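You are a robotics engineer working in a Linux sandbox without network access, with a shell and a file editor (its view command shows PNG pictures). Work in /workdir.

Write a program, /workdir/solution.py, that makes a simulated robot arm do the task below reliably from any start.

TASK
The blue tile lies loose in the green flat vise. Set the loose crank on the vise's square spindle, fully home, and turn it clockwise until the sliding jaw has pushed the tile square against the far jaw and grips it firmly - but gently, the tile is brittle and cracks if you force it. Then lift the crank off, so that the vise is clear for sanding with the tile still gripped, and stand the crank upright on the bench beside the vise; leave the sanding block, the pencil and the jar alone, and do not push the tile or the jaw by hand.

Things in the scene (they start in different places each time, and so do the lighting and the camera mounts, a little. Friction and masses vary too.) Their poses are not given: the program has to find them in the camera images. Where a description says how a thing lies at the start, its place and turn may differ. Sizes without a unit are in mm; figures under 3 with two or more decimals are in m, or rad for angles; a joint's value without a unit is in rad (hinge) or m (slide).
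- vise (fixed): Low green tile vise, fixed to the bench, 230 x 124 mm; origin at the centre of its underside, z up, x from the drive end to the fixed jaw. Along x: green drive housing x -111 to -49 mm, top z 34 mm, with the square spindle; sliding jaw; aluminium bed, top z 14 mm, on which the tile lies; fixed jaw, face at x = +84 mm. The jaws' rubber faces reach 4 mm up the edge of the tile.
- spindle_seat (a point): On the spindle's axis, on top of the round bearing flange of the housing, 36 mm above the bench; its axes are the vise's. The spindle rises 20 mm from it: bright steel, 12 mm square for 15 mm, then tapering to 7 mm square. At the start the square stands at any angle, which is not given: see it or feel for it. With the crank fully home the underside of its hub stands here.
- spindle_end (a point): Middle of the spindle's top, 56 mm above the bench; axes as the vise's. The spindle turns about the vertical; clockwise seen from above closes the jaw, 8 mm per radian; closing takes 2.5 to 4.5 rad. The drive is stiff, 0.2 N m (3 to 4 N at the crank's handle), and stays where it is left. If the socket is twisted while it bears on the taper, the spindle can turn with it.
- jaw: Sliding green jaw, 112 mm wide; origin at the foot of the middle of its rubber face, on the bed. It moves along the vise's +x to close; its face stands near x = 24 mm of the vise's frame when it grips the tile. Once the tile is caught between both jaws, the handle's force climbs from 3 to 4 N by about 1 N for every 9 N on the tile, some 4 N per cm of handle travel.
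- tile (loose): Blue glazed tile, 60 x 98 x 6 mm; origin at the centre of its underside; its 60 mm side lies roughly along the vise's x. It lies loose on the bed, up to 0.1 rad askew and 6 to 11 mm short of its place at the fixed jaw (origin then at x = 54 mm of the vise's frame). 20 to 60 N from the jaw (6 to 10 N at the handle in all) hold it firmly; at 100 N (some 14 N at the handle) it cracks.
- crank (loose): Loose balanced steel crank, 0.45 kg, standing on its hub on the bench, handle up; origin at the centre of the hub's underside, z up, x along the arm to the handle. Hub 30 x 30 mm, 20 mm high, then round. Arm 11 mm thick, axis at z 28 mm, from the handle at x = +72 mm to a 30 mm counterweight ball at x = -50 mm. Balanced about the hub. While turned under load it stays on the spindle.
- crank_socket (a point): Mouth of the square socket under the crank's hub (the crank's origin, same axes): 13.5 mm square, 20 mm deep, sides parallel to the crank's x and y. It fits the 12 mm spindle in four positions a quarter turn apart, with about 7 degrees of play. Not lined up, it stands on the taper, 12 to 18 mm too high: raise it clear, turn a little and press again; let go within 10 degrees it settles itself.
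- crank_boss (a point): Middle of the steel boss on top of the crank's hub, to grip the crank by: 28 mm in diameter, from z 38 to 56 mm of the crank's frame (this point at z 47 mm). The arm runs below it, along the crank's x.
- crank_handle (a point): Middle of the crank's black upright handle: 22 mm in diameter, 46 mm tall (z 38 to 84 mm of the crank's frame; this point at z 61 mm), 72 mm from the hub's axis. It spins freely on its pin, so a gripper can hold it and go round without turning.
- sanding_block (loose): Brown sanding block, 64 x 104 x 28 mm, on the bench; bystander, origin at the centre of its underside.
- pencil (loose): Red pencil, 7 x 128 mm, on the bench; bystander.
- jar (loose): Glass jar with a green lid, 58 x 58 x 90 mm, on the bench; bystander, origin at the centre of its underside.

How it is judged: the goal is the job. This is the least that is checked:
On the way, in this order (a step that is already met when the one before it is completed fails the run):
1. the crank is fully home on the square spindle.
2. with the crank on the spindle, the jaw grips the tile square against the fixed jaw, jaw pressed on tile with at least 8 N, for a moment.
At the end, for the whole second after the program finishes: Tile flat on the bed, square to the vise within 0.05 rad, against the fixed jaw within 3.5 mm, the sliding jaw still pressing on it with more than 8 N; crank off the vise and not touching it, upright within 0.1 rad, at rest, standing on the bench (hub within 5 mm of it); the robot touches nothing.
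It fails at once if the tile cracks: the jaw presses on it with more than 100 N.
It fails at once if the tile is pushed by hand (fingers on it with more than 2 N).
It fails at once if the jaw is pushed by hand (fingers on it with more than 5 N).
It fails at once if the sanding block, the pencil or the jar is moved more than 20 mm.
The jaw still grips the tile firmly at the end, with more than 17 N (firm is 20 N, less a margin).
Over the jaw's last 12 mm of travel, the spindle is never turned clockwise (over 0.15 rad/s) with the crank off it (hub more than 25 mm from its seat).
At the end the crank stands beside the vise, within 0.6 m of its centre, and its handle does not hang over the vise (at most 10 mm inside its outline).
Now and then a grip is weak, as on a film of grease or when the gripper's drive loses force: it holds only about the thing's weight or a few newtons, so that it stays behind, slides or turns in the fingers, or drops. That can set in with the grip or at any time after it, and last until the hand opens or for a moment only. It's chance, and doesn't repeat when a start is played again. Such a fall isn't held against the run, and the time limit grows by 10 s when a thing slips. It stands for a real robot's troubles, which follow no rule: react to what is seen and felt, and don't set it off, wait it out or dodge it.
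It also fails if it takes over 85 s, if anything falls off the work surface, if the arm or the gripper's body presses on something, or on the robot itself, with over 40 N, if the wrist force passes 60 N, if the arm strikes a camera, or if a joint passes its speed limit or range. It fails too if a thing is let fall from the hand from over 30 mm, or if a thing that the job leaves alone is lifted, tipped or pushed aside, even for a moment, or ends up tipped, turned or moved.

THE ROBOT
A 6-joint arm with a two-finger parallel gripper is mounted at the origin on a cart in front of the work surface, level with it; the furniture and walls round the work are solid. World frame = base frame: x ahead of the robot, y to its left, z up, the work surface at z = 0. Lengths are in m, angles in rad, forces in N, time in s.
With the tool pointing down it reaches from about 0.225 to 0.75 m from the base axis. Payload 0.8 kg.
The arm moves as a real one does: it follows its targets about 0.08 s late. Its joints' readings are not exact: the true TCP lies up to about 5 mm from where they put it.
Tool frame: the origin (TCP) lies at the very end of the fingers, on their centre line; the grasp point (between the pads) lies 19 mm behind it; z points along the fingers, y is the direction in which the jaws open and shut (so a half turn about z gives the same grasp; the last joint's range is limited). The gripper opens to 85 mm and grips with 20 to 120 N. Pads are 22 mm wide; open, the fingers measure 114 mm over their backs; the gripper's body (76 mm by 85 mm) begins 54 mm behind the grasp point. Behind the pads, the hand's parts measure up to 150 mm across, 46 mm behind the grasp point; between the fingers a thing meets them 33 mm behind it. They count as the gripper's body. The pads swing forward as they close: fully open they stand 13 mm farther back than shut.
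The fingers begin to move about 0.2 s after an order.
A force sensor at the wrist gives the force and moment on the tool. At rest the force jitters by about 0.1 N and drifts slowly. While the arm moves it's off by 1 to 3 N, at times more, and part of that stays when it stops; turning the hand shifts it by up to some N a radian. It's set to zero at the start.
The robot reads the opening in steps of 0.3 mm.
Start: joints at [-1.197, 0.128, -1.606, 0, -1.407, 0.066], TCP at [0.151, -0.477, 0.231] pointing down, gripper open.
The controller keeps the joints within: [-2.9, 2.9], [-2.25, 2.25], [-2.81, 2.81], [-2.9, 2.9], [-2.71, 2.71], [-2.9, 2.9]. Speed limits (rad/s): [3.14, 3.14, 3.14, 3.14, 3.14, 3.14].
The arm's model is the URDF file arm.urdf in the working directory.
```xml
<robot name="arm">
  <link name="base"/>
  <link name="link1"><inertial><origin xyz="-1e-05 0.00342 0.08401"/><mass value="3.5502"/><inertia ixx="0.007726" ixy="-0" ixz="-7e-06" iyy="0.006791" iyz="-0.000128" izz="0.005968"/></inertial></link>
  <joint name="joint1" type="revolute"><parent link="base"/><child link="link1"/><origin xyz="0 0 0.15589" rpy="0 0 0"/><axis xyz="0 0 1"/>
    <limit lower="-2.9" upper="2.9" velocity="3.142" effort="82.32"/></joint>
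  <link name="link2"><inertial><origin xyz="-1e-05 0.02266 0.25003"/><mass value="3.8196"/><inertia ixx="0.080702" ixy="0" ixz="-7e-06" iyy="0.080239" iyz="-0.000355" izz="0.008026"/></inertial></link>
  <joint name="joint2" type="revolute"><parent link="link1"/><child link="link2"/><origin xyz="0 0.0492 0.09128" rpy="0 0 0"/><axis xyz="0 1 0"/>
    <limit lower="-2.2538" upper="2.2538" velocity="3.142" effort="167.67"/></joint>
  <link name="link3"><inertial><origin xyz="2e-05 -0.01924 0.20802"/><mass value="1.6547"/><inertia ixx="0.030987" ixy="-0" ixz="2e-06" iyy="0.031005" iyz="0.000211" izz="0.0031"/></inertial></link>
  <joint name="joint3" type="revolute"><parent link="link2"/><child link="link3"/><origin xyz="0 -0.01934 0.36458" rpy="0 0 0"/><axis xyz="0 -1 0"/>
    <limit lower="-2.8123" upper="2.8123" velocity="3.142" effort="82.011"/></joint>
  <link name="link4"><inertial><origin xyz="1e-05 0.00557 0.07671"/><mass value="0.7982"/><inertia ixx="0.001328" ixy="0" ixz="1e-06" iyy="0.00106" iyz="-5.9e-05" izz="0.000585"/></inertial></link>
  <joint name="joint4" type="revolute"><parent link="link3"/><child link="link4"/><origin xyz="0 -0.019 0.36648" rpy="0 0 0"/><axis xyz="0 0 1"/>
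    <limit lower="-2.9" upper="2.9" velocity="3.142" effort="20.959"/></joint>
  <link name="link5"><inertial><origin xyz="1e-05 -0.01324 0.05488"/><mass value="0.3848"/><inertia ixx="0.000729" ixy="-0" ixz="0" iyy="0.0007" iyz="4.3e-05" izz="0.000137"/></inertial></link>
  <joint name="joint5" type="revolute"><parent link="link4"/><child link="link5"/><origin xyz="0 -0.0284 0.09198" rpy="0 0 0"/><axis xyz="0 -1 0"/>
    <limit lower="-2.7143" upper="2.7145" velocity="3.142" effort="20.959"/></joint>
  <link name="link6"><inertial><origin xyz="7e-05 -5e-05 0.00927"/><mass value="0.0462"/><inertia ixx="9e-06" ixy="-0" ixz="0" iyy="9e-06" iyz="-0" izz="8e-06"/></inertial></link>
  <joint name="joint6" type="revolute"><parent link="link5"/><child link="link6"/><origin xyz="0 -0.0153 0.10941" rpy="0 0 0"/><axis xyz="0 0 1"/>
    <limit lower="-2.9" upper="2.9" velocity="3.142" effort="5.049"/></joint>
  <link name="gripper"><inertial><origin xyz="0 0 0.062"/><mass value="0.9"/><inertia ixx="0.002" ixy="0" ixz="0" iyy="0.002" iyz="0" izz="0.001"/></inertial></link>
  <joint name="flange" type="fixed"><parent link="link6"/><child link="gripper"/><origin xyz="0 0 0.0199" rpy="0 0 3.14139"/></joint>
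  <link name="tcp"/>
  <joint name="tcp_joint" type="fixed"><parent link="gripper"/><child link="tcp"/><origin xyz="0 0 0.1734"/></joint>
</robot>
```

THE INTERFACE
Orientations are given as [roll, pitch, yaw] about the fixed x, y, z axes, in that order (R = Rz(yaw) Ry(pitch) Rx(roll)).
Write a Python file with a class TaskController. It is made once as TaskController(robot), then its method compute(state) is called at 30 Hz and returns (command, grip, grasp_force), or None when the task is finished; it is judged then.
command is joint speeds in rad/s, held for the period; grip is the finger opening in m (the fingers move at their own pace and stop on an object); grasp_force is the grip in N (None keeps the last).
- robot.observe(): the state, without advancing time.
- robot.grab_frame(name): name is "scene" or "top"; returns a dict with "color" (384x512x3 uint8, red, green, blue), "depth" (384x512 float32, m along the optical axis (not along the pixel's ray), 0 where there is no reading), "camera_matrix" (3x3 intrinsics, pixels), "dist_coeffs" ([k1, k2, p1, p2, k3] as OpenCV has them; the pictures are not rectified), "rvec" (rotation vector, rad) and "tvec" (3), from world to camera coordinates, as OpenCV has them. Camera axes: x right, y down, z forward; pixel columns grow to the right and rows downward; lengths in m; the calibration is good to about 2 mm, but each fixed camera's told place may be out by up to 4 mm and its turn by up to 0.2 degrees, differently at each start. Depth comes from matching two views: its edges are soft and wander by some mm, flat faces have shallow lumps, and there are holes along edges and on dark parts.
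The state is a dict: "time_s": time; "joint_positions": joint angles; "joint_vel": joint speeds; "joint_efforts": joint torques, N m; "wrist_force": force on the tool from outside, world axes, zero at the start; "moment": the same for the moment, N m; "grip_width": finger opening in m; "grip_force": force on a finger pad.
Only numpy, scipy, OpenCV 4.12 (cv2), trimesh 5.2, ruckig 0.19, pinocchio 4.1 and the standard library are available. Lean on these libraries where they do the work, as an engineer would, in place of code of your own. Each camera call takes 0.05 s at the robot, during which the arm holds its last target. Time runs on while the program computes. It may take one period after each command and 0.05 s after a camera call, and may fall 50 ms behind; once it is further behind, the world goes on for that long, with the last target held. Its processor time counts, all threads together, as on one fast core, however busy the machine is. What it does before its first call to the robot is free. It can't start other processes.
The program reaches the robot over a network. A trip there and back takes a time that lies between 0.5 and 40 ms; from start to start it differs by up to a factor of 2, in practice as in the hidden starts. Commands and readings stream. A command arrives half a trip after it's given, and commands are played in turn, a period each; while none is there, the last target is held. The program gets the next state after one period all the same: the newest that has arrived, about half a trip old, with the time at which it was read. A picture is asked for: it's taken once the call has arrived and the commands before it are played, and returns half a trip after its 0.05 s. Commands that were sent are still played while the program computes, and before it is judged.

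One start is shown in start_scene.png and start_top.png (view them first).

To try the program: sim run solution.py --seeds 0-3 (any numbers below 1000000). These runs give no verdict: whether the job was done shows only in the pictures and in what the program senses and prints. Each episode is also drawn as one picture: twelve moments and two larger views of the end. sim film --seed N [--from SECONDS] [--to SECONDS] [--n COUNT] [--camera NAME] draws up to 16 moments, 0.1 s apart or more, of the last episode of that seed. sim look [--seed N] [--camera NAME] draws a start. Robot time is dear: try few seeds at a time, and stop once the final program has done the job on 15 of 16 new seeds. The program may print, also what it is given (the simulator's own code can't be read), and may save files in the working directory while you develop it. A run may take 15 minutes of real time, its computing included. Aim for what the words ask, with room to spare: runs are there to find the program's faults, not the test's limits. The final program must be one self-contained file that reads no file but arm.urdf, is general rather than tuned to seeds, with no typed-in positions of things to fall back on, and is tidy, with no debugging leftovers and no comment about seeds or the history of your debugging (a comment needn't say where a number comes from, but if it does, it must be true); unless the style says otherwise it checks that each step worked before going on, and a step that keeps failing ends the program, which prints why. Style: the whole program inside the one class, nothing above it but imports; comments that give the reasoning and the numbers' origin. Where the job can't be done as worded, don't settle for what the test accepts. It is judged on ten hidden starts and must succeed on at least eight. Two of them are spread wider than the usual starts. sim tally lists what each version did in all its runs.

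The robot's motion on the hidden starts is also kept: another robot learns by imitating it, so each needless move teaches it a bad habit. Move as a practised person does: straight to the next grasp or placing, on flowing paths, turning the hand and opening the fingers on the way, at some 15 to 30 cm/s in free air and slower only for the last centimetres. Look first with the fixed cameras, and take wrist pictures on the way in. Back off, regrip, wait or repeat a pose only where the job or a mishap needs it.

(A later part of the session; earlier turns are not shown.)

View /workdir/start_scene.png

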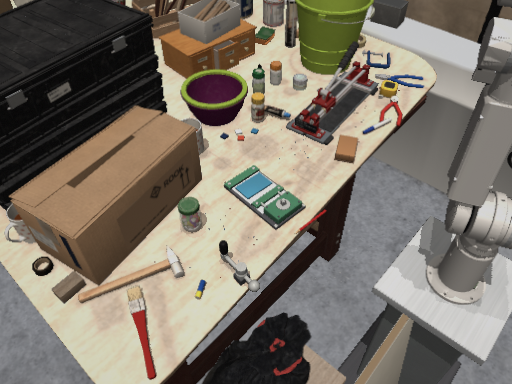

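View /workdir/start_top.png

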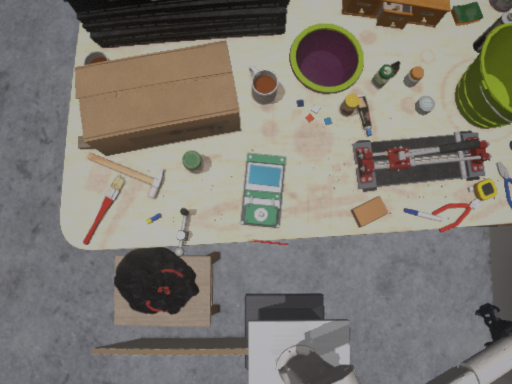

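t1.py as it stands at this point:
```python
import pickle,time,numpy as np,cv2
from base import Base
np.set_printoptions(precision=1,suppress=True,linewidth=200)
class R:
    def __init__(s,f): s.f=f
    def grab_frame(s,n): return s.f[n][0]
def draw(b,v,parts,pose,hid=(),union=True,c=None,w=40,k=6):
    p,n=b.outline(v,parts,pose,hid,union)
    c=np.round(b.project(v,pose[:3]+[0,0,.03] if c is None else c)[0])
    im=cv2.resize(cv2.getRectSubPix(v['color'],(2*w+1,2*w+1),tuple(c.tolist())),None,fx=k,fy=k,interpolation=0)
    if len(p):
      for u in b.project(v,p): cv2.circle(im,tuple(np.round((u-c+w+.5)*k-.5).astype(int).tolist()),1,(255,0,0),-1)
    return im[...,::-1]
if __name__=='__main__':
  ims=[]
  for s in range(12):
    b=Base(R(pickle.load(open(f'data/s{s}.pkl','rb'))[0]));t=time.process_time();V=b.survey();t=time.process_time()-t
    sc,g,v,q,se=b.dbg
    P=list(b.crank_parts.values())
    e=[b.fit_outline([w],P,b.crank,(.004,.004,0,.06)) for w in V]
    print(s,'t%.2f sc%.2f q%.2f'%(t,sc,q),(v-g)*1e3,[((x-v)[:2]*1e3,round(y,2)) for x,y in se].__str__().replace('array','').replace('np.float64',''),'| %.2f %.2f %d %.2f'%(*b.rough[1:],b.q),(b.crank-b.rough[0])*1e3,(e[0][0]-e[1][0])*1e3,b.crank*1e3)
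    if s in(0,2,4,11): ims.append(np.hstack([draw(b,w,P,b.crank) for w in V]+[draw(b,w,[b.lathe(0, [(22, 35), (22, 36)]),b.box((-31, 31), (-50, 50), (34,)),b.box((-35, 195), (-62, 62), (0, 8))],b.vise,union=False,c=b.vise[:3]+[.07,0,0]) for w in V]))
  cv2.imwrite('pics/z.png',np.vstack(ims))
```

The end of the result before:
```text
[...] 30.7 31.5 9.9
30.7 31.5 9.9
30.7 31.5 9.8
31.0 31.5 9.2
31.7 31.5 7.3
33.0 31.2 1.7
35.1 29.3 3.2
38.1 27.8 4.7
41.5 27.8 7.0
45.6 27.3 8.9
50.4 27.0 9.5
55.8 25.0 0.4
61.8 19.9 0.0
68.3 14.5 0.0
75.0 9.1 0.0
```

```bash
cd /workdir; cat > t4.py <<'E'
from t1 import *
acc=[];prof=[]
for s in range(12):
    b=Base(R(pickle.load(open(f'data/s{s}.pkl','rb'))[0]));V=b.survey()
    g=b.dbg[1]
    parts=[b.lathe(0, [(22, 35), (22, 36)]),b.box((-31, 31), (-50, 50), (34,)),b.box((165, 191), (-60, 60), (20,)),b.box((-35, 193), (-60, 60), (0,10))]
    r=[b.fit_outline([v],parts,[*b.vise[:3],g[3]],(.001,.001,0,.12),union=False) for v in V]
    print(s,g[3].round(3),b.vise[3].round(3),[(x[3].round(3).item(),q.round(2).item()) for x,q in r])
    y=(r[0][0][3]+r[1][0][3])/2
    c=b.vise[:3]+b.rot_z(y)@[-.05,-.08,0]
    acc.append([b.plan_view(v,c,y,z,(1040,640),.00025).transpose(1,0,2) for v in V for z in(.01,.02)])
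ims=list(np.mean(acc,0).astype(np.uint8))
for im in ims: im[::40,::8]=255;im[::8,::40]=255;im[:,200]=0;im[:,600]=0;im[320]=0
cv2.imwrite('pics/z.png',np.vstack([np.hstack(ims[:2]),np.hstack(ims[2:])])[...,::-1])
for n in('e_56_1','e_53_6','e_52_2'):
    L=pickle.load(open(f'data/e2/{n}.pkl','rb'))[0];T=[l for l in L if l['tag']=='turn'];m=np.array([l['moment'][2] for l in T]);q=np.array([l['joint_positions'][5] for l in T])
    p=np.median(m);print(n,p-m[0],q[m<p+.05][-1]-q[m>p-.05][0])
E
python t4.py
```

View /workdir/pics/z.png

```text
0 0.393 0.315 [(0.297, 0.35), (0.292, 0.38)]
1 0.223 0.266 [(0.29, 0.3), (0.281, 0.39)]
2 -0.227 -0.251 [(-0.232, 0.33), (-0.246, 0.39)]
3 -0.0 0.046 [(0.063, 0.31), (0.058, 0.38)]
4 -0.262 -0.257 [(-0.257, 0.31), (-0.243, 0.37)]
5 -0.052 -0.13 [(-0.109, 0.31), (-0.116, 0.43)]
6 -0.07 -0.072 [(-0.055, 0.27), (-0.07, 0.4)]
7 -0.105 -0.165 [(-0.153, 0.33), (-0.153, 0.42)]
8 0.209 0.171 [(0.185, 0.33), (0.177, 0.4)]
9 0.209 0.16 [(0.181, 0.32), (0.177, 0.42)]
10 -0.209 -0.212 [(-0.229, 0.31), (-0.201, 0.33)]
11 -0.241 -0.286 [(-0.269, 0.31), (-0.274, 0.34)]
e_56_1 0.2789067245092087 3.256312337025729
e_53_6 0.25295835836878006 3.6688324925174753
e_52_2 0.23087384065562708 2.978904359237753
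```

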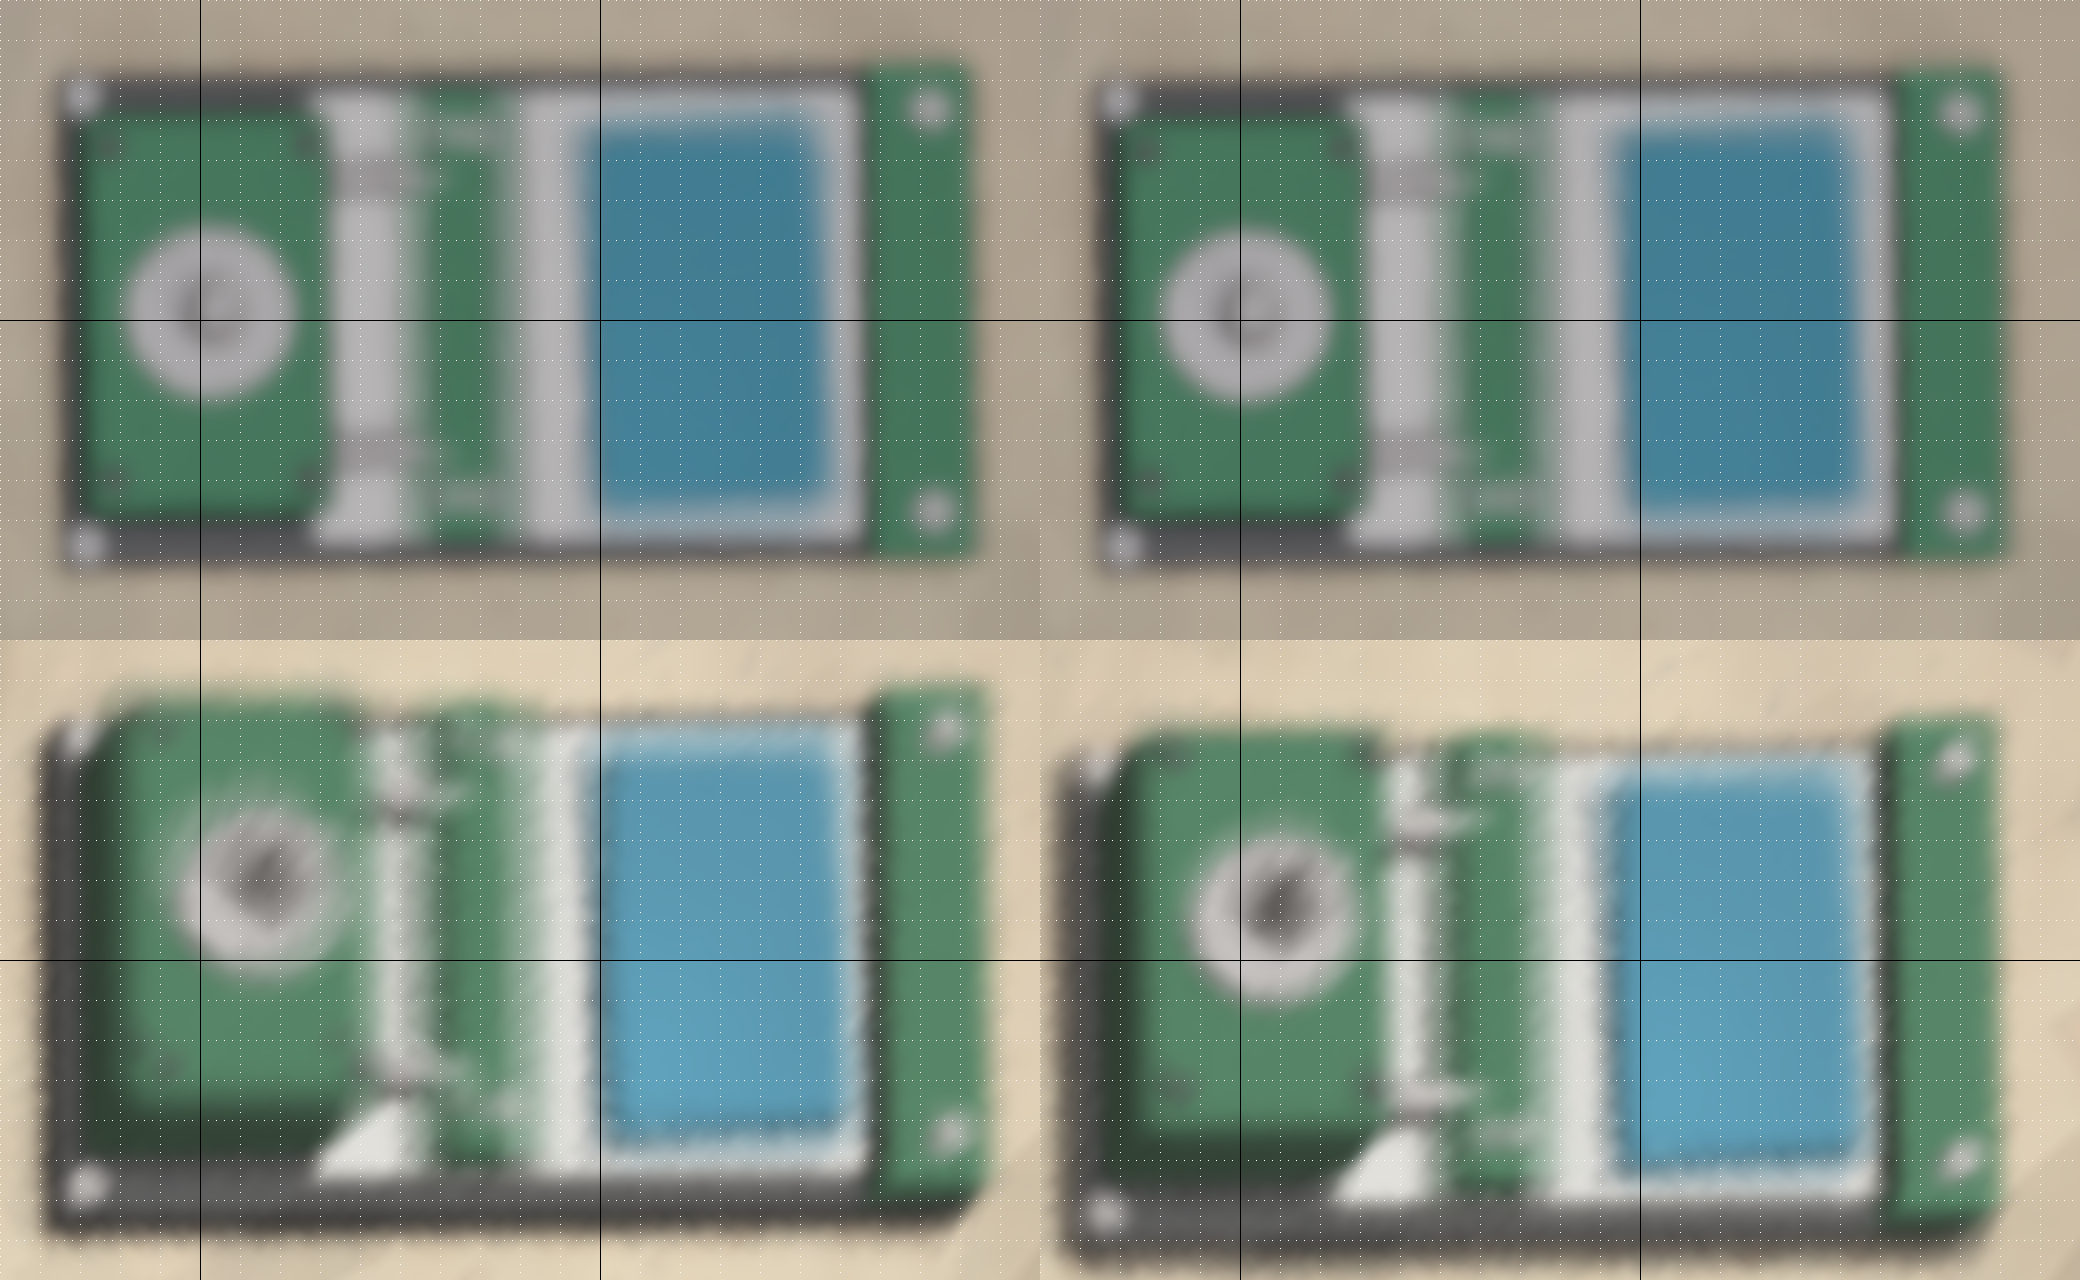

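```bash
cd /workdir; ls; cat > solution.py <<'E'
import itertools
from collections import deque

import cv2
import numpy as np
import pinocchio as pin
import ruckig
from scipy import ndimage


class TaskController:
    """Clamps the tile in the vise with the loose crank, then puts the crank aside.

    One grasp does the whole job. The crank is held over its hub, so the last joint's axis is
    the spindle's: that joint turns the crank, and the wrist sensor reads the drive's torque.

    The job is a generator: each `yield` is one period, in which the arm is sent to self.goal.
    A pose is [x, y, z, yaw]; the hand points down. Shapes are written in mm, all else in SI.
    """

    class Mishap(Exception):
        """A step went wrong, and a new grasp may put it right."""

    class Failure(Exception):
        """The job cannot go on."""

    DT = 1 / 30
    TRIES = 5
    UP = np.array([0.0, 0.0, 1.0, 0.0])

    # From the task's description.
    SEAT_Z = 0.036
    SPINDLE_HEIGHT = 0.020
    JAW_PER_RAD = 0.008

    FREE_SPEED = 0.29
    CARRY_SPEED = 0.22
    WRIST_LIMIT = 2.84  # The last joint's range is +-2.9.
    GRASP_Z = 0.026  # Fingertips in the crank's frame: pads round boss and collar, clear of the square hub.
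    OPENING = 0.054  # The collar's 32 mm, and 11 mm a side for the cameras' and the arm's errors.
    GRIP_FORCE = 80.0
    TILE_FORCE = 40.0  # The middle of the firm range, 20 to 60 N.
    SENSOR_ARM = 0.2  # From the wrist sensor down to the socket.

    # Grid of the bench maps, over the arm's reach in front of the cart.
    MAP_ORIGIN = np.array([0.10, -0.70])
    MAP_SHAPE = (200, 350)
    CELL = 0.004
    LAYER = 0.006

    def __init__(self, robot):
        cv2.setNumThreads(1)
        self.robot = robot
        self.model = pin.buildModelFromUrdf("arm.urdf")
        self.data = self.model.createData()
        self.tcp = self.model.getFrameId("tcp")
        self.crank_parts = self.crank_model()
        self.camera_shift = {"top": np.zeros(3), "scene": np.zeros(3)}
        self.wrenches = deque(maxlen=5)
        self.zero = np.zeros(6)
        self.opening = self.OPENING
        self.held = None  # The crank's pose minus the hand's, while it is gripped.
        self.seated = self.clamped = False
        self.drag = deque(maxlen=20)  # The latest torques of the drive running free.
        self.q_sent = None
        self.job = self.run()

    def compute(self, state):
        self.state = state
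        self.pose = self.hand_pose(np.array(state["joint_positions"]))
        self.wrenches.append(np.r_[state["wrist_force"], state["moment"]])
        if self.q_sent is None:
            self.q_sent, self.goal = np.array(state["joint_positions"]), self.pose.copy()
        try:
            next(self.job)
            step = self.joints_for(self.goal, self.q_sent) - self.q_sent
        except StopIteration:
            print("Done: the tile is gripped and the crank stands on the bench.")
            return None
        except self.Failure as why:
            print(f"Stopped: {why}.")
            return None
        step /= max(1.0, np.abs(step).max() / (2.6 * self.DT))  # The joints' limit is 3.14 rad/s.
        self.q_sent = self.q_sent + step
        return step / self.DT, self.opening, self.GRIP_FORCE

    # ------------------------------------------------------------------ the job

    def run(self):
        self.survey()
        for attempt in range(self.TRIES):
            try:
                if attempt:
                    yield from self.recover()
                    if self.clamped and self.stands_aside():
                        return
                yield from self.pick_up()
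                if not self.clamped:
                    if not self.on_spindle():
                        yield from self.bring_to_spindle()
                    yield from self.seat()
                    yield from self.tighten()
                yield from self.put_down()
                yield from self.withdraw()
                if self.stands_aside():
                    return
                raise self.Mishap("the crank does not stand clear of the vise")
            except self.Mishap as why:
                print(f"At {self.state['time_s']:.1f} s: {why}.")
        raise self.Failure(f"{self.TRIES} tries went wrong")

    def pick_up(self):
        """Grips the crank from above, the fingers as nearly across its arm as the room allows."""
        crank = self.crank
        hand = self.surface(self.hand_model(self.OPENING))
        wound = self.wound_up_yaw(crank)
        # On the spindle, the wrist must be left room for the rest of the turn, as far as it has it.
        to_turn = 0.0
        if self.on_spindle() and not self.clamped:
            to_turn = min(self.to_go + (0.6 if self.seated else 1.8), 4.2)
        wanted = self.goal[3] if self.clamped or self.on_spindle() else wound - np.pi / 2
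        choices = []
        for skew, half_turns in itertools.product(np.linspace(-0.54, 0.54, 7), range(-4, 5)):
            grasp = crank + [0, 0, self.GRASP_Z, skew + half_turns * np.pi]
            room = grasp[3] - (wound - 2 * self.WRIST_LIMIT)
            if 0 <= room <= 2 * self.WRIST_LIMIT:
                gap = min(self.clearance(hand, grasp[None])[0], 0.025)
                cost = abs(skew) + 0.4 * abs(grasp[3] - wanted) + 3 * max(to_turn - room, 0) - 150 * gap
                choices.append((cost, tuple(grasp)))
        grasp = np.array(min(choices)[1])

        self.opening = self.OPENING
        if np.all(np.abs(grasp - self.goal)[[0, 1, 3]] < [0.008, 0.008, 0.3]):
            yield from self.follow(self.path([(grasp, self.FREE_SPEED, 0)]))
        else:
            # The fingertips come in 20 mm above the handle, and straight down the rest.
            yield from self.follow(self.plan(grasp, hand, self.FREE_SPEED, rise=0.0, fall=0.078))

        self.opening = 0.0
        yield from self.wait(0.2)  # The fingers have not begun to move, so the hand is still free.
        self.tare()
        for _ in range(30):
            if self.state["grip_force"] > 0.7 * self.GRIP_FORCE:
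                break
            yield
        yield from self.wait(0.1)
        self.held_width = self.state["grip_width"]
        if not 0.021 < self.held_width < 0.034:
            raise self.Mishap("the fingers missed the boss")
        self.held = np.r_[0, 0, (crank - self.pose)[2:]]
        self.check_grip()

    def bring_to_spindle(self):
        """Carries the crank over, winding the wrist back, and lets the spindle's tip into the socket."""
        tip = self.SEAT_Z + self.SPINDLE_HEIGHT - self.held[2]
        hover = np.r_[self.vise[:2], tip + 0.012, self.wound_up_yaw(self.vise) - 0.03]
        yield from self.follow(self.plan(hover, self.load(), self.CARRY_SPEED, rise=0.03, fall=0.008))
        yield from self.wait(0.25)
        self.tare()

        # The socket forgives 3 mm, less than the cameras and the arm are off. Measured with
        # one camera at one place, crank and spindle share those errors.
        seen, contrast = self.see_held_crank()
        if contrast < 0.22:
            raise self.Mishap("the crank has shifted in the fingers")
        aim = np.r_[self.goal[:2] + self.vise[:2] - seen[:2], tip + 0.002, self.goal[3]]

        # Should it land on the flat of the tip all the same, it is tried round about.
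        for offset in [(0, 0), (1, -1), (-1, 1), (1, 1), (-1, -1), (2, -2), (-2, 2)]:
            yield from self.follow(self.path([(aim + 0.003 * np.r_[offset, 0, 0], 0.035, 0)]))
            yield from self.press(6.0)
            if self.hub_height() < self.SPINDLE_HEIGHT - 0.001:
                return
        raise self.Mishap("the socket did not find the spindle")

    def seat(self):
        """Twists the crank lightly on the taper until the squares line up, and presses it home."""
        for _ in range(4):
            start = self.goal[3]
            # About 5 N is too little to drag the spindle along. The crank sinks, or meets
            # a torque, within a quarter turn.
            for tick in itertools.count(1):
                if self.hub_height() < 0.0115 or self.torque() > 0.1 or start - self.goal[3] > 1.7:
                    break
                yield from self.comply(push=6.0, turn=min(0.1 * tick, 0.55))
            yield from self.press(11.0)
            if self.hub_height() < 0.004:
                self.held[2] = self.SEAT_Z - self.pose[2]
                self.seated = True
                return
            yield from self.follow(self.path([(self.goal + 0.002 * self.UP, 0.03, 0),
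                                              (self.goal + [0, 0, 0.002, -0.15], 0.1, 0.3)]), limit=25)
            yield from self.press(6.0)
        raise self.Mishap("the crank would not go home")

    def tighten(self):
        """Turns clockwise until the torque has risen above the drive's drag by the tile's share."""
        wanted = self.TILE_FORCE * self.JAW_PER_RAD
        recent = deque(maxlen=8)
        speed = idle = 0.0
        for _ in range(round(15 / self.DT)):
            torque, yaw = self.torque(), self.pose[3]
            # Until it is measured, the drag is taken as the stated 3.5 N at the handle.
            extra = torque - (np.median(self.drag) if len(self.drag) > 5 else 0.25)
            # The arm lags its goal, and the torque was measured to rise by 2.9 N m a radian.
            if extra > 0.4 * wanted and extra + 2.9 * (yaw - self.goal[3]) > wanted:
                break
            cruise = 0.15 if extra > 0.07 else np.clip(2.5 * (self.to_go - 0.2), 0.3, 1.0)
            speed = min(cruise, speed + 0.1)
            yield from self.comply(push=4.0, turn=speed)

            # The drag is learnt a quarter second late, so that the rise stays out of it.
            recent.append(torque)
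            if torque > 0.13:
                self.to_go, idle = self.to_go - (yaw - self.pose[3]), 0.0
                if min(recent) > 0.13 and np.ptp(recent) < 0.04 and torque < 0.4:
                    self.drag.append(recent[0])
            else:
                idle += yaw - self.pose[3]
            if idle > 0.4:  # The socket's play is 0.25 rad in all.
                self.crank[3] += idle - 0.1
                raise self.Mishap("the crank turns in the fingers")
            if self.to_go < -1.5:
                raise self.Mishap("the jaw does not close")
        else:
            raise self.Mishap("the torque did not come up")
        for _ in range(5):
            yield from self.comply(push=4.0)

        # Easing back by half the play frees the socket without touching the other flanks:
        # any torque the other way would loosen the jaw.
        for speed in -0.13 / self.DT * np.hanning(16) / np.hanning(16).sum():
            yield from self.comply(push=2.0, turn=speed)
        self.check_tile()
        self.clamped = True

    def put_down(self):
        """Stands the held crank on the nearest free piece of bench."""
        spot = self.free_spot()
        # The last 20 mm are slow, in case the crank has slid down in the fingers.
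        path = self.plan(spot, self.load(), self.CARRY_SPEED, rise=0.04 if self.on_spindle() else 0.0,
                         fall=0.045, creep=0.02, rise_speed=0.06)
        self.seated = False
        yield from self.follow(path, until=lambda: self.crank[2] < 0.03 and self.lift() > 7)
        self.goal[2] = max(self.goal[2], self.pose[2] - 0.001)
        for _ in range(45):
            if self.lift() > 5:
                self.crank[2] = 0.0
                return
            self.goal[2] -= 0.006 * self.DT
            yield
            self.check_grip()
        raise self.Mishap("the crank did not meet the bench")

    def let_go(self):
        self.held, self.opening = None, self.OPENING
        for _ in range(30):
            if self.state["grip_width"] > self.OPENING - 0.01:
                return
            yield
        raise self.Failure("the fingers do not open")

    def withdraw(self):
        """Lets go, raises the hand out of the scene camera's way and looks where the crank is."""
        yield from self.let_go()
        clear = np.r_[self.goal[:2], max(self.goal[2], min(self.crank[2], 0.055) + 0.14), self.goal[3]]
        yield from self.follow(self.path([(clear, self.FREE_SPEED, 0)]), limit=25)
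        yield from self.wait(0.1)
        self.find_crank([self.look("scene")], clear[2] - 0.02)

    def recover(self):
        """Gets to an open hand and a crank that stands at a known place."""
        if self.held is not None and self.state["grip_width"] > 0.02:
            if self.seated:
                yield from self.let_go()
                return
            if self.crank[2] > 0.003 and not self.on_spindle():
                self.held_width = None
                try:
                    yield from self.put_down()
                except self.Mishap as why:
                    print(f"While setting it down: {why}.")
        yield from self.withdraw()

    def on_spindle(self):
        off_axis = np.linalg.norm(self.crank[:2] - self.vise[:2])
        return off_axis < 0.025 and 0.02 < self.crank[2] < self.SEAT_Z + self.SPINDLE_HEIGHT - 0.001

    def stands_aside(self):
        """Whether the crank is on the bench with all of it outside the vise's outline."""
        points = self.place(self.surface(self.crank_parts), self.crank)
        local = (points - self.vise[:3]) @ self.rotation(self.vise[3])
        over = (np.abs(local[:, 0] - 0.080) < 0.118) & (np.abs(local[:, 1]) < 0.065)
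        return self.crank[2] < 0.005 and not over.any()

    # ------------------------------------------------------------------ touch

    def tare(self):
        self.zero = np.mean(self.wrenches, axis=0)
        self.wobble = 0j

    def lift(self):
        """Upward force on the hand."""
        return self.wrenches[-1][2] - self.zero[2]

    def torque(self):
        """Torque against a clockwise turn."""
        return self.wrenches[-1][5] - self.zero[5]

    def side_force(self):
        """Level force on the socket as x + iy, from the moments, which drift far less than the forces."""
        mx, my = (self.wrenches[-1] - self.zero)[3:5]
        return complex(-my, mx) / self.SENSOR_ARM

    def hub_height(self):
        return self.pose[2] + self.held[2] - self.SEAT_Z

    def check_grip(self):
        """Keeps track of the held crank, and notices when the grip on it fails."""
        if self.held is None:
            return
        self.crank = self.pose + self.held
        if self.state["grip_width"] < 0.02:
            raise self.Mishap("the crank slid out of the fingers")
        if self.held_width is not None:
            if self.state["grip_force"] < 0.5 * self.GRIP_FORCE:
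                raise self.Mishap("the grip went weak")
            if self.state["grip_width"] < self.held_width - 0.002:  # From the collar on to the boss.
                raise self.Mishap("the crank slid in the fingers")

    def comply(self, push, turn=0.0):
        """One period on the spindle: turns clockwise, presses down with `push` and gives way sideways.

        The arm yields about 1 mm to 8 N and answers after 0.13 s, so gains near 0.8 mm/s per N
        settle without ringing. A crank held off centre makes the hand go round a small circle;
        self.wobble learns that, as travel per radian in the hand's axes.
        """
        heading = np.exp(1j * self.goal[3])
        give = 0.0008 * self.side_force() * self.DT
        if turn > 0.2:
            self.wobble += 1.2 * give / heading
        shift = give + self.wobble * heading * turn * self.DT
        sink = np.clip(0.0007 * (push - self.lift()), -0.01, 0.018)
        self.goal = self.goal + [shift.real, shift.imag, -sink * self.DT, -turn * self.DT]
        yield
        self.check_grip()
        if self.hub_height() < -0.004:
            raise self.Mishap("the fingers slid down the crank")
        if abs(self.side_force()) > 25 or self.lift() > 35:
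            raise self.Mishap("the crank binds on the spindle")
        if turn > 0 and self.q_sent[5] > self.WRIST_LIMIT:
            raise self.Mishap("the wrist has run out of turn and needs a new grasp")

    def press(self, force):
        """Lowers the crank on the spindle until it resists with `force`, letting it turn into line."""
        for _ in range(round(4 / self.DT)):
            if self.lift() > force - 1:
                return
            # It may go faster while it slides freely down the square.
            sliding = 0.003 < self.hub_height() < 0.012 and self.lift() < 5
            yield from self.comply(push=25.0 if sliding else force + 6, turn=np.clip(-self.torque(), -0.15, 0.15))
        raise self.Mishap("the crank met no firm stop")

    # ------------------------------------------------------------------ motion

    @staticmethod
    def rotation(yaw):
        return pin.rpy.rpyToMatrix(0.0, 0.0, float(yaw))

    def place(self, points, pose):
        return points @ self.rotation(pose[3]).T + pose[:3]

    def wound_up_yaw(self, at):
        """The hand's yaw over a place when the last joint has all its clockwise travel before it."""
        return np.arctan2(at[1], at[0]) + self.WRIST_LIMIT

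    def hand_pose(self, q):
        pin.framesForwardKinematics(self.model, self.data, q)
        tcp = self.data.oMf[self.tcp]
        yaw = np.unwrap([q[0] - q[5], np.arctan2(tcp.rotation[1, 0], tcp.rotation[0, 0])])[1]
        return np.r_[tcp.translation, yaw]

    def joints_for(self, pose, q):
        turn = pin.rpy.rpyToMatrix(np.pi, 0.0, pose[3])
        for _ in range(20):
            jacobian = pin.computeFrameJacobian(self.model, self.data, q, self.tcp, pin.LOCAL_WORLD_ALIGNED)
            tcp = pin.updateFramePlacement(self.model, self.data, self.tcp)
            error = np.r_[pose[:3] - tcp.translation, pin.log3(turn @ tcp.rotation.T)]
            if np.abs(error).max() < 1e-6:
                return q
            q = q + np.linalg.solve(jacobian, error)
        raise self.Failure("a place is out of the arm's reach")

    def path(self, legs):
        """Poses, one a period, along legs of (end, speed, overlap).

        Each leg is a jerk-limited stroke. It starts before the last has ended, by `overlap` of
        the shorter one's time, and the strokes add up, which rounds the corners.
        """
        steps, start, end_tick, last_count = np.zeros((1200, 4)), self.goal, 0, 0
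        for end, speed, overlap in legs:
            stroke = end - start
            length = max(np.linalg.norm(stroke[:3]), 0.13 * abs(stroke[3]))  # A radian counts as 13 cm.
            if length < 1e-5:
                continue
            ask, profile = ruckig.InputParameter(1), ruckig.Trajectory(1)
            ask.target_position, ask.max_velocity = [length], [speed]
            ask.max_acceleration, ask.max_jerk = [0.7], [4.0]
            ruckig.Ruckig(1).calculate(ask, profile)
            count = int(np.ceil(profile.duration / self.DT))
            done = [profile.at_time(t)[0][0] / length for t in np.linspace(0, profile.duration, count + 1)]
            first = end_tick - int(overlap * min(count, last_count))
            steps[first:first + count] += np.outer(np.diff(done), stroke)
            start, end_tick, last_count = end, first + count, count
        return self.goal + steps[:max(end_tick, 1)].cumsum(axis=0)

    def plan(self, end, points, speed, rise, fall, creep=0.0, rise_speed=0.2):
        """The lowest arch to `end` that keeps `points` (hand's frame) clear of what was seen."""
        wanted = min(0.02, self.clearance(points, np.array([self.goal, end])).min() - 0.002)
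        extras = sorted(itertools.product((0.0, 0.02, 0.045, 0.08, 0.13), repeat=2), key=sum)
        best_gap, best = -np.inf, None
        for more_rise, more_fall in extras:
            path = self.path([(self.goal + (rise + more_rise) * self.UP, rise_speed, 0),
                              (end + (fall + more_fall) * self.UP, speed, 0.45),
                              (end + creep * self.UP, speed, 0.55),
                              (end, 0.03, 0.35)])
            gap = self.clearance(points, path[::2]).min()
            if gap >= max(wanted, 0.002):
                return path
            if gap > best_gap or gap == best_gap == 0:
                best_gap, best = gap, path
        return best

    def follow(self, path, limit=14.0, until=lambda: False):
        """Plays a path, stopping if the grip fails or the hand meets more than `limit` newtons."""
        for pose in path:
            step, self.goal = pose - self.goal, pose.copy()
            yield
            try:
                self.check_grip()
            except self.Mishap:
                for share in np.linspace(0.8, 0.0, 5):
                    self.goal = self.goal + share * step
                    yield
                raise
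            if until():
                return
            if max(abs(self.lift()), abs(self.side_force())) > limit:
                self.goal = self.pose - 0.002 * step / max(np.linalg.norm(step[:3]), 0.002)
                yield from self.wait(0.2)
                raise self.Mishap("the hand ran into something")

    def wait(self, seconds):
        for _ in range(round(seconds / self.DT)):
            yield
            self.check_grip()

    # ------------------------------------------------------------------ shapes and room

    @staticmethod
    def lathe(x, profile):
        """Corners of a round part with an upright axis at x, from its (radius, z) profile."""
        a = np.linspace(0, 2 * np.pi, 24, endpoint=False)
        return 1e-3 * np.vstack([np.c_[x + r * np.cos(a), r * np.sin(a), np.full(a.size, z)] for r, z in profile])

    @staticmethod
    def box(xs, ys, zs):
        return 1e-3 * np.array(list(itertools.product(xs, ys, zs)))

    def crank_model(self):
        """Convex parts of the crank; sizes that the description lacks are read off the pictures."""
        latitude = np.linspace(-1.4, 1.4, 11)
        hub = self.box((-15, 15), (-15, 15), (0, 20))
        collar = self.lathe(0, [(16, 20), (16, 36)])
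        boss = self.lathe(0, [(14, 36), (14, 56)])
        arm = self.lathe(28, [(5.5, x) for x in (-50, -25, 30, 45, 72)])[:, ::-1]
        ball = self.lathe(-50, zip(15 * np.cos(latitude), 28 + 15 * np.sin(latitude)))
        eye = self.lathe(72, [(10, 21), (10, 36)])
        handle = self.lathe(72, [(9, 38), (11, 44), (11, 77), (9, 82), (6, 84)])
        return [hub, collar, boss, arm, ball, eye, handle]

    def hand_model(self, opening):
        """Convex parts of the hand, z up from the fingertips: its body, the fingers and their links."""
        w = 500 * opening
        parts = [self.lathe(0, [(36, 73), (42, 100), (40, 173)])]
        for side in ([1, 1, 1], [1, -1, 1]):
            parts.append(side * self.box((-11, 0, 11), (w, w + 15), (0, 45)))
            parts.append(side * np.vstack([self.box((-14, 0, 14), (w, w + 17), (38,)),
                                           self.box((-16, 0, 16), (w, w + 27), (52,)),
                                           self.box((-19, 0, 19), (w, w + 35), (65,)),
                                           self.box((-19, 0, 19), (0, 68), (90, 110))]))
        return parts

    @staticmethod
    def surface(parts):
        """The parts' corners, thinned to one in each 8 mm cube."""
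        points = np.vstack(parts)
        return points[np.unique(np.rint(points / 0.008), axis=0, return_index=True)[1]]

    def load(self):
        """Points of the hand and of the crank in it."""
        return self.surface([*self.hand_model(0.032), *(self.place(p, self.held) for p in self.crank_parts)])

    def cells(self, xy):
        ij = np.clip(np.rint((xy - self.MAP_ORIGIN) / self.CELL).astype(int), 0, np.array(self.MAP_SHAPE) - 1)
        return ij[..., 0], ij[..., 1]

    def cells_under(self, points, xy, yaw):
        """Map cells under `points` for many placings at once; xy and yaw broadcast."""
        turned = (points[:, 0] + 1j * points[:, 1]) * np.exp(1j * yaw)[..., None]
        return self.cells(xy[..., None, :] + np.stack([turned.real, turned.imag], axis=-1))

    def centres(self, mask):
        return np.argwhere(mask) * self.CELL + self.MAP_ORIGIN

    def distance_from(self, mask):
        return cv2.distanceTransform((~mask).astype(np.uint8), cv2.DIST_L2, 5) * self.CELL

    def clearance(self, points, poses):
        """For each pose, the least level distance from `points` to anything that stands as high."""
        layer = np.clip((poses[:, 2:3] + points[:, 2]) // self.LAYER, 0, len(self.room) - 1).astype(int)
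        return self.room[(layer, *self.cells_under(points, poses[:, :2], poses[:, 3]))].min(axis=1)

    def map_room(self, top, heights):
        """Maps what is in the way (all but the crank), and where the bench is bare."""
        crank = np.zeros(self.MAP_SHAPE, bool)
        crank[self.cells(self.place(np.vstack(self.crank_parts), self.crank)[:, :2])] = True
        solid = np.where((self.distance_from(crank) < 0.012) | (heights < 0.012), -1.0, heights)
        # The spindle is too thin for the depth pictures.
        solid[self.cells(self.vise[:2] + self.box((-4, 0, 4), (-4, 0, 4), (0,))[:, :2])] = self.SEAT_Z + self.SPINDLE_HEIGHT
        self.room = np.array([self.distance_from(solid + 0.009 > z) for z in np.arange(0, 0.3, self.LAYER)])

        # Low things, such as the pencil, show only by their colour.
        flat = np.abs(heights) < 0.012
        colour = cv2.cvtColor(self.bench_view(top, 0.003), cv2.COLOR_RGB2LAB)[..., 1:].astype(float)
        plain = np.linalg.norm(colour - np.median(colour[flat], axis=0), axis=-1) < 16
        self.bare = self.distance_from(~(flat & plain))

    def free_spot(self):
        """The hand's pose for standing the crank on bare bench, near by and with room all round."""
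        xy = self.centres(self.bare > min(0.04, 0.8 * self.bare.max()))[::3]
        xy = xy[np.abs(np.linalg.norm(xy, axis=1) - 0.48) < 0.2]
        xy = xy[np.argsort(np.linalg.norm(xy - self.goal[:2], axis=1))[:400]]
        if not len(xy):
            raise self.Failure("there is no free place for the crank")
        poses = np.array([(*p, -self.held[2], self.goal[3] + turn) for p in xy for turn in np.linspace(-1.5, 1.5, 7)])
        poses = poses[np.abs(poses[:, 3] - np.arctan2(poses[:, 1], poses[:, 0])) < self.WRIST_LIMIT - 0.1]
        spine = self.box((-60, -30, 30, 55, 80), (0,), (0,))
        under_arm = self.bare[self.cells_under(spine, poses[:, :2], poses[:, 3] + self.held[3])].min(axis=1)
        cost = (np.linalg.norm(poses[:, :2] - self.goal[:2], axis=1) + 0.05 * np.abs(poses[:, 3] - self.goal[3])
                - 5 * np.minimum(self.bare[self.cells(poses[:, :2])], 0.055) - 10 * np.minimum(under_arm, 0.04)
                - 20 * np.minimum(self.clearance(self.surface(self.hand_model(self.OPENING)), poses), 0.03))
        return poses[cost.argmin()]

    # ------------------------------------------------------------------ sight

    def survey(self):
        """Finds the vise, the jaw, the crank and the room between things, before the arm moves."""
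        views = top, _ = [self.look("top"), self.look("scene")]
        # The vise's frame is put under the spindle here, 80 mm short of the vise's centre.
        flange = self.lathe(0, [(22, 35), (22, 36)])
        housing = self.box((-31, 31), (-50, 50), (34,))
        fixed_jaw = self.box((165, 191), (-61, 61), (21,))
        vise, _ = self.fit_outline(top, [flange, housing, fixed_jaw], self.rough_vise(top),
                                   (0.006, 0.006, 0, 0.12), merged=False)
        fits = [self.fit_outline(view, [flange], vise, (span, span, 0, 0))[0] for view, span in zip(views, (0.004, 0.015))]
        self.vise = np.mean(fits, axis=0)
        # The cameras are shifted to agree on the spindle, where it matters.
        for view, fit in zip(views, fits):
            self.camera_shift[view["name"]] = (self.vise - fit)[:3]
            view["tvec"] = view["tvec"] - view["R"] @ self.camera_shift[view["name"]]
        self.to_go = self.jaw_gap(top) / self.JAW_PER_RAD
        self.map_room(top, self.find_crank(views, 0.4))

    def look(self, name):
        view = dict(self.robot.grab_frame(name), name=name)
        view["R"] = cv2.Rodrigues(np.asarray(view["rvec"], float))[0]
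        view["tvec"] = np.ravel(view["tvec"]) - view["R"] @ self.camera_shift[name]
        view["soft"] = cv2.GaussianBlur(view["color"].astype(np.float32), (3, 3), 0.5)
        return view

    @staticmethod
    def project(view, points):
        return cv2.projectPoints(np.ascontiguousarray(points, float), view["rvec"], view["tvec"],
                                 view["camera_matrix"], view["dist_coeffs"])[0][:, 0]

    def bench_view(self, view, z):
        """The picture laid on the map's grid, true for things at height z."""
        (x, y), cell = self.MAP_ORIGIN, self.CELL
        to_camera = view["R"] @ np.array([[0, cell, x], [cell, 0, y], [0, 0, z]])
        to_camera[:, 2] += view["tvec"]
        maps = cv2.initUndistortRectifyMap(view["camera_matrix"], view["dist_coeffs"], np.linalg.inv(to_camera),
                                           np.eye(3), self.MAP_SHAPE[::-1], cv2.CV_32FC1)
        return cv2.remap(view["color"], *maps, cv2.INTER_LINEAR)

    def height_map(self, view, ceiling):
        """Height above the bench of what is seen below `ceiling`; -1 where nothing is."""
        depth = cv2.medianBlur(view["depth"], 3)
        v, u = np.nonzero(depth)
        rays = cv2.undistortPoints(np.c_[u, v].astype(np.float32)[:, None], view["camera_matrix"], view["dist_coeffs"])
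        points = (np.c_[rays[:, 0], np.ones(len(u))] * depth[v, u, None] - view["tvec"]) @ view["R"]
        points[:, 2] -= np.median(points[np.abs(points[:, 2]) < 0.015, 2])
        points = points[(points[:, 2] > -0.02) & (points[:, 2] < ceiling)]
        heights = np.full(self.MAP_SHAPE, -1.0)
        np.maximum.at(heights, self.cells(points[:, :2]), points[:, 2])
        heights[[0, -1]] = heights[:, [0, -1]] = -1.0  # The border has collected all that lies beyond it.
        return np.where(heights > -1, heights, ndimage.grey_closing(heights, size=3))

    def rough_vise(self, top):
        """Looks for a bright disc on green, with blue and then green again further along."""
        hsv = cv2.cvtColor(self.bench_view(top, 0.028), cv2.COLOR_RGB2HSV)
        green = cv2.inRange(hsv, (52, 40, 45), (87, 255, 255)) > 0
        blue = cv2.inRange(hsv, (89, 55, 60), (112, 255, 255)) > 0
        xy = self.centres(~green & (ndimage.uniform_filter(1.0 * green, 17) > 0.35))
        yaws = np.linspace(-np.pi, np.pi, 120, endpoint=False)
        on_green = np.vstack([self.lathe(0, [(26, 0)])[::2], self.box((-18, 18), (-44, 44), (0,)),
                              self.box((172, 184), (-40, 0, 40), (0,))])
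        off_green = np.vstack([self.lathe(0, [(17, 0)])[::2], self.box((-18, 18), (-57, 57), (0,)),
                               self.box((172, 184), (-66, 66), (0,))])
        on_blue = self.box((110, 140), (-30, 30), (0,))
        score = np.prod([mask[self.cells_under(points, xy[:, None], yaws)].mean(axis=-1)
                         for mask, points in ((green, on_green), (~green, off_green), (blue, on_blue))], axis=0)
        if score.max(initial=0) < 0.5:
            raise self.Failure("the vise with its tile is not to be seen")
        i, j = np.nonzero(score >= 0.97 * score.max())
        return np.r_[xy[i].mean(axis=0), 0.0, np.angle(np.exp(1j * yaws[j]).sum())]

    def jaw_gap(self, top):
        """How far the jaw has to go: its face is where green ends, and grips 104 mm from the spindle."""
        xs = np.arange(55, 92, 0.5)
        strip = self.project(top, self.place(self.box(xs, range(-24, 25, 4), (22,)), self.vise))
        colours = cv2.remap(top["soft"], strip.reshape(len(xs), -1, 2).astype(np.float32), None, cv2.INTER_LINEAR)
        edge = ndimage.gaussian_filter1d(colours[..., 0].mean(axis=1), 3, order=1)
        return 1e-3 * (104 - xs[edge.argmax()])

    def find_crank(self, views, ceiling):
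        """Finds the upright crank on the bench, the vise or the spindle. Returns the height map."""
        heights = np.max([self.height_map(view, ceiling) for view in views], axis=0)
        local = (self.centres(heights > -2) - self.vise[:2]) @ self.rotation(self.vise[3])[:2, :2]
        x, y = local.T.reshape(2, *self.MAP_SHAPE)
        supports = [(0.0, (np.abs(x - 0.08) > 0.115) | (np.abs(y) > 0.062)),
                    (0.02, (np.abs(x - 0.115) < 0.08) & (np.abs(y) < 0.062)),
                    (0.035, (np.abs(x) < 0.035) & (np.abs(y) < 0.05) & (np.hypot(x, y) > 0.018)),
                    (0.044, np.hypot(x, y) < 0.01)]
        score, guess = max((self.rough_crank(views, heights, *support) for support in supports), key=lambda f: f[0])
        if guess[2] > 0.04:
            fits = [self.fit_outline(views[-1], self.crank_parts, np.r_[self.vise[:2], guess[2:]], (0, 0, 0.012, 0.2))]
        else:
            fits = [self.fit_outline(view, self.crank_parts, guess, (0.01, 0.01, 0, 0.15)) for view in views]
        self.found = score, fits
        if score < 0.75 or fits[-1][1] < 0.22:
            raise self.Failure("the crank is not to be seen standing upright")
        self.crank = np.mean([pose for pose, _ in fits], axis=0)
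        self.seated = guess[2] > 0.04 and self.crank[2] < self.SEAT_Z + 0.007
        if guess[2] > 0.04:
            self.crank[2] = self.SEAT_Z + (0.0 if self.seated else 0.016)
        return heights

    def rough_crank(self, views, heights, base, region):
        """Best (score, pose) for a boss, a ball and a black handle standing at height `base` in `region`."""
        h = np.maximum(heights - base, 0)
        xy = self.centres(region & (np.abs(h - 0.056) < 0.015) & (ndimage.maximum_filter(h, 9) < 0.08))
        if not len(xy):
            return 0.0, np.zeros(4)
        yaws = np.linspace(-np.pi, np.pi, 72, endpoint=False)
        dark = np.mean([ndimage.minimum_filter(self.bench_view(view, base + 0.066).max(axis=-1), 2) < 85
                        for view in views], axis=0)

        def match(values, xs, ys, wanted, tolerance=0.03):
            found = values[self.cells_under(self.box(xs, ys, (0,)), xy[:, None], yaws)]
            return np.maximum(1 - np.abs(found - wanted) / tolerance, 0).mean(axis=-1)

        score = (match(h, (-6, 6), (-6, 6), 0.056) + match(h, (-50,), (0,), 0.041)
                 + match(ndimage.maximum_filter(h, 3), (72,), (0,), 0.082) + match(dark, (72,), (0,), 1, 1)
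                 + 2 * match(h, (-40, 0, 45), (-30, 30), 0.002)) / 6
        i, j = np.unravel_index(score.argmax(), score.shape)
        return score[i, j], np.r_[xy[i], base, yaws[j]]

    def see_held_crank(self):
        hand = [self.place(part, self.pose) for part in self.hand_model(0.032)]
        return self.fit_outline(self.look("scene"), self.crank_parts, self.pose + self.held, (0.012, 0.012, 0, 0.04), hand)

    def check_tile(self):
        """Confirms that the torque came from the tile lying square against the fixed jaw."""
        home = np.r_[self.place(np.array([0.134, 0, 0]), self.vise), self.vise[3]]
        hand = [self.place(part, self.pose) for part in self.hand_model(0.032)]
        crank = [self.place(part, self.crank) for part in self.crank_parts]
        tile, _ = self.fit_outline(self.look("scene"), [self.box((-30, 30), (-49, 49), (20,))], home,
                                   (0.01, 0.01, 0, 0.1), hand + crank)
        short = ((home - tile)[:3] @ self.rotation(self.vise[3]))[0]
        self.tile = short, tile[3] - home[3]
        if short > 0.004 or abs(tile[3] - home[3]) > 0.07:
            raise self.Mishap("the tile is not square against the fixed jaw")

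    def fit_outline(self, view, parts, pose, spans, hidden_by=(), merged=True):
        """Searches within +-spans, coarse to fine, for the pose whose outline has most contrast.

        Returns it with that contrast, 0 to 1: about 0.35 on the thing, under 0.2 on nothing.
        """
        pose, spans = np.array(pose, float), np.array(spans, float)
        for count in (11, 7, 5):
            points, normals = self.outline(view, [self.place(part, pose) for part in parts], hidden_by, merged)
            if not len(points):
                return pose, 0.0
            moves = np.array(list(itertools.product(*(np.linspace(-s, s, count if s else 1) for s in spans))))
            pixels = self.project(view, points)
            slopes = [(self.project(view, points + 1e-3 * way) - pixels) / 1e-3
                      for way in (*np.eye(3), np.cross([0, 0, 1], points - pose[:3]))]
            at = (pixels + np.tensordot(moves, slopes, 1)).astype(np.float32)
            outer, inner = (cv2.remap(view["soft"], at + np.float32(side * normals), None, cv2.INTER_LINEAR)
                            for side in (0.6, -0.6))
            step = np.linalg.norm(outer - inner, axis=-1)
            contrast = (step / (step + 100)).mean(axis=1)  # Saturates, so that a few hard edges cannot rule.
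            pose += moves[contrast.argmax()]
            spans *= 2.2 / (count - 1)
        return pose, contrast.max()

    def outline(self, view, solids, hidden_by, merged):
        """World points along the visible outline of convex solids, and its normals in the picture."""
        hulls = []
        for solid in [*solids, *hidden_by]:
            pixels = self.project(view, solid)
            order = cv2.convexHull(pixels.astype(np.float32), returnPoints=False)[:, 0]
            corners = np.c_[solid, pixels][np.r_[order, order[0]]]
            sides = np.diff(corners[:, 3:], axis=0)
            lengths = np.linalg.norm(sides, axis=1) + 1e-9
            hulls.append((corners, sides[:, ::-1] * [1, -1] / lengths[:, None], np.r_[0, lengths.cumsum()]))
        points, normals = [], []
        for k, (corners, outward, run) in enumerate(hulls[:len(solids)]):
            along = np.arange(0.3, run[-1], 0.7)
            samples = np.stack([np.interp(along, run, column) for column in corners.T], axis=1)
            visible = np.ones(len(along), bool)
            for m, (others, their_normals, _) in enumerate(hulls):
                if m != k and (merged or m >= len(solids)):
                    outside = samples[:, 3:] @ their_normals.T - (others[:-1, 3:] * their_normals).sum(axis=1)
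                    visible &= outside.max(axis=1) > (0.3 if m < len(solids) else 1.0)
            points.append(samples[visible, :3])
            normals.append(outward[np.searchsorted(run, along) - 1][visible])
        return np.vstack(points), np.vstack(normals)
E
cat > wrap.txt <<'E'


_Real = TaskController
class TaskController(_Real):
    def __init__(s, robot):
        super().__init__(robot); s.log=[]; s.pics=[]; s.last=''
        np.set_printoptions(precision=1,suppress=True,linewidth=200)
    def tag(s):
        g=s.job; n=[]
        while g is not None and hasattr(g,'gi_code'):
            n.append(g.gi_code.co_name); g=g.gi_yieldfrom
        n=[x for x in n[1:] if x not in('comply',)]
        return '/'.join(x[:5] for x in n)
    def look(s,name):
        v=super().look(name)
        s.pics.append((s.last,s.pose.copy(),None if s.held is None else s.held.copy(),v)); return v
    def see_held_crank(s):
        r=super().see_held_crank(); s.aim=s.pose[:2]+s.vise[:2]-r[0][:2]
        print('held',(r[0]-s.pose-s.held)*1e3,'q%.2f'%r[1],'rel%.2f'%s.held[3]); return r
    def inject(s,state,out): return out
    def compute(s,state):
        out=super().compute(state); t=s.tag()
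        if out is not None: out=s.inject(state,out)
        a,b=s.last[:4],t[:4]
        if a!=b:
            if a=='': print('vise',s.vise*1e3,'crank',s.crank*1e3,'togo %.2f'%s.to_go)
            if b=='seat': print('%.1f touch h %.1f'%(state['time_s'],s.hub_height()*1e3),(s.pose[:2]-getattr(s,'aim',0))*1e3)
            if b=='tigh': print('%.1f seated q6 %.2f'%(state['time_s'],s.q_sent[5])); s.pk=0
            if a=='tigh': print('%.1f tight togo %.2f drag %.3f peak N %.0f q6 %.2f wob %.1f'%(state['time_s'],s.to_go,np.median(s.drag or 0),(s.pk-np.median(s.drag or 0))/.008,s.q_sent[5],abs(s.wobble)*1e3),np.array(getattr(s,'tile',0))*1e3)
        if b=='tigh': s.pk=max(s.pk,s.torque())
        s.last=t
        s.log.append(dict(state,goal=s.goal.copy(),pose=s.pose.copy(),tag=t,zero=s.zero.copy()))
        if out is None:
            import pickle
            name='data/r_%d_%d.pkl'%tuple(np.round(s.vise[:2]*200)*5)
            pics=[(*p[:3],{k:x for k,x in p[3].items() if k!='soft'}) for p in s.pics]
            pickle.dump((s.log,pics,s.vise,s.crank,s.camera_shift),open(name,'wb')); print(name,'end',s.crank*1e3)
        return out
E
cat solution.py wrap.txt > dev.py; sim run dev.py --seeds 0,4,6,11
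```

```text
arm.urdf
base.py
cap.py
data
e1.py
e1.txt
e2.py
e2.txt
e3.py
p0.py
pics
pl.py
start_scene.png
start_top.png
t1.py
t2.py
t3.py
t4.py
v.py
v2.py
v3.py
seed 0: ran (27.54 s, 0.25 s of it while the program computed)
  peaks (forces smoothed over 0.04 s; joint_speed as a share of its limit): {'wrist_N': 9.37, 'joint_speed': 0.32}
  printed:
    vise [472.2  -8.    0.  285.3] crank [ 593.6  279.7    0.  2190.6] togo 4.00
    held [-1.5  3.4  0.  -3.2] q0.35 rel0.36
    10.1 touch h 15.7 [0.6 0.2]
    13.5 seated q6 -1.45
    19.4 tight togo 0.01 drag 0.192 peak N 42 q6 2.46 wob 2.0 [1.2 4. ]
    Stopped: the crank is not to be seen standing upright.
    data/r_470_-10.pkl end [  508.7   164.2     0.  -2058.4]
seed 4: ran (20.34 s, 0.33 s of it while the program computed)
  peaks (forces smoothed over 0.04 s; joint_speed as a share of its limit): {'wrist_N': 9.71, 'joint_speed': 0.37}
  printed:
    vise [ 565.6   11.9    0.  -257.5] crank [437.8 388.4   0.  803.2] togo 2.94
    held [12.5 -9.6  0.  52. ] q0.31 rel-0.54
    14.6 touch h 0.1 [-3.8  3.8]
    14.7 seated q6 -2.73
    At 15.4 s: the crank turns in the fingers.
    15.4 tight togo 2.94 drag 0.000 peak N 6 q6 -2.25 wob 0.9 0.0
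    At 17.3 s: the fingers missed the boss.
    Stopped: the crank is not to be seen standing upright.
    data/r_565_10.pkl end [ 549.7   26.9   36.1 2200.5]
seed 6: ran (27.22 s, 0.31 s of it while the program computed)
  peaks (forces smoothed over 0.04 s; joint_speed as a share of its limit): {'wrist_N': 9.92, 'joint_speed': 0.6}
  printed:
    vise [556.1 146.    0.  -74.6] crank [  473.9   322.5     0.  -2272. ] togo 3.12
    held [ 3.9  1.5  0.  24.8] q0.42 rel-2.96
    10.1 touch h 16.1 [0.3 0. ]
    14.0 seated q6 -1.68
    19.1 tight togo -0.01 drag 0.301 peak N 41 q6 1.34 wob 2.8 [ -0.3 -12.7]
    Done: the tile is gripped and the crank stands on the bench.
    data/r_555_145.pkl end [ 589.6  -18.3    0.  2290.1]
seed 11: ran (26.83 s, 0.28 s of it while the program computed)
  peaks (forces smoothed over 0.04 s; joint_speed as a share of its limit): {'wrist_N': 11.6, 'joint_speed': 0.54}
  printed:
    vise [ 446.3  186.8    0.  -288.5] crank [ 417.3  336.7    0.  -926.9] togo 2.81
    At 6.1 s: the grip went weak.
    held [-0.9  2.4  0.  18.9] q0.34 rel-3.14
    14.1 touch h 0.1 [-0.1  0.2]
    14.2 seated q6 -2.74
    18.6 tight togo 0.08 drag 0.241 peak N 40 q6 -0.05 wob 6.6 [0.4 0. ]
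    Done: the tile is gripped and the crank stands on the bench.
    data/r_445_185.pkl end [  510.7     3.3     0.  -2631.2]
seed 0 drawn, picture: /workdir/pics/film_25_0.png
seed 4 drawn, picture: /workdir/pics/film_25_4.png
seed 6 drawn, picture: /workdir/pics/film_25_6.png
seed 11 drawn, picture: /workdir/pics/film_25_11.png
4 run
```

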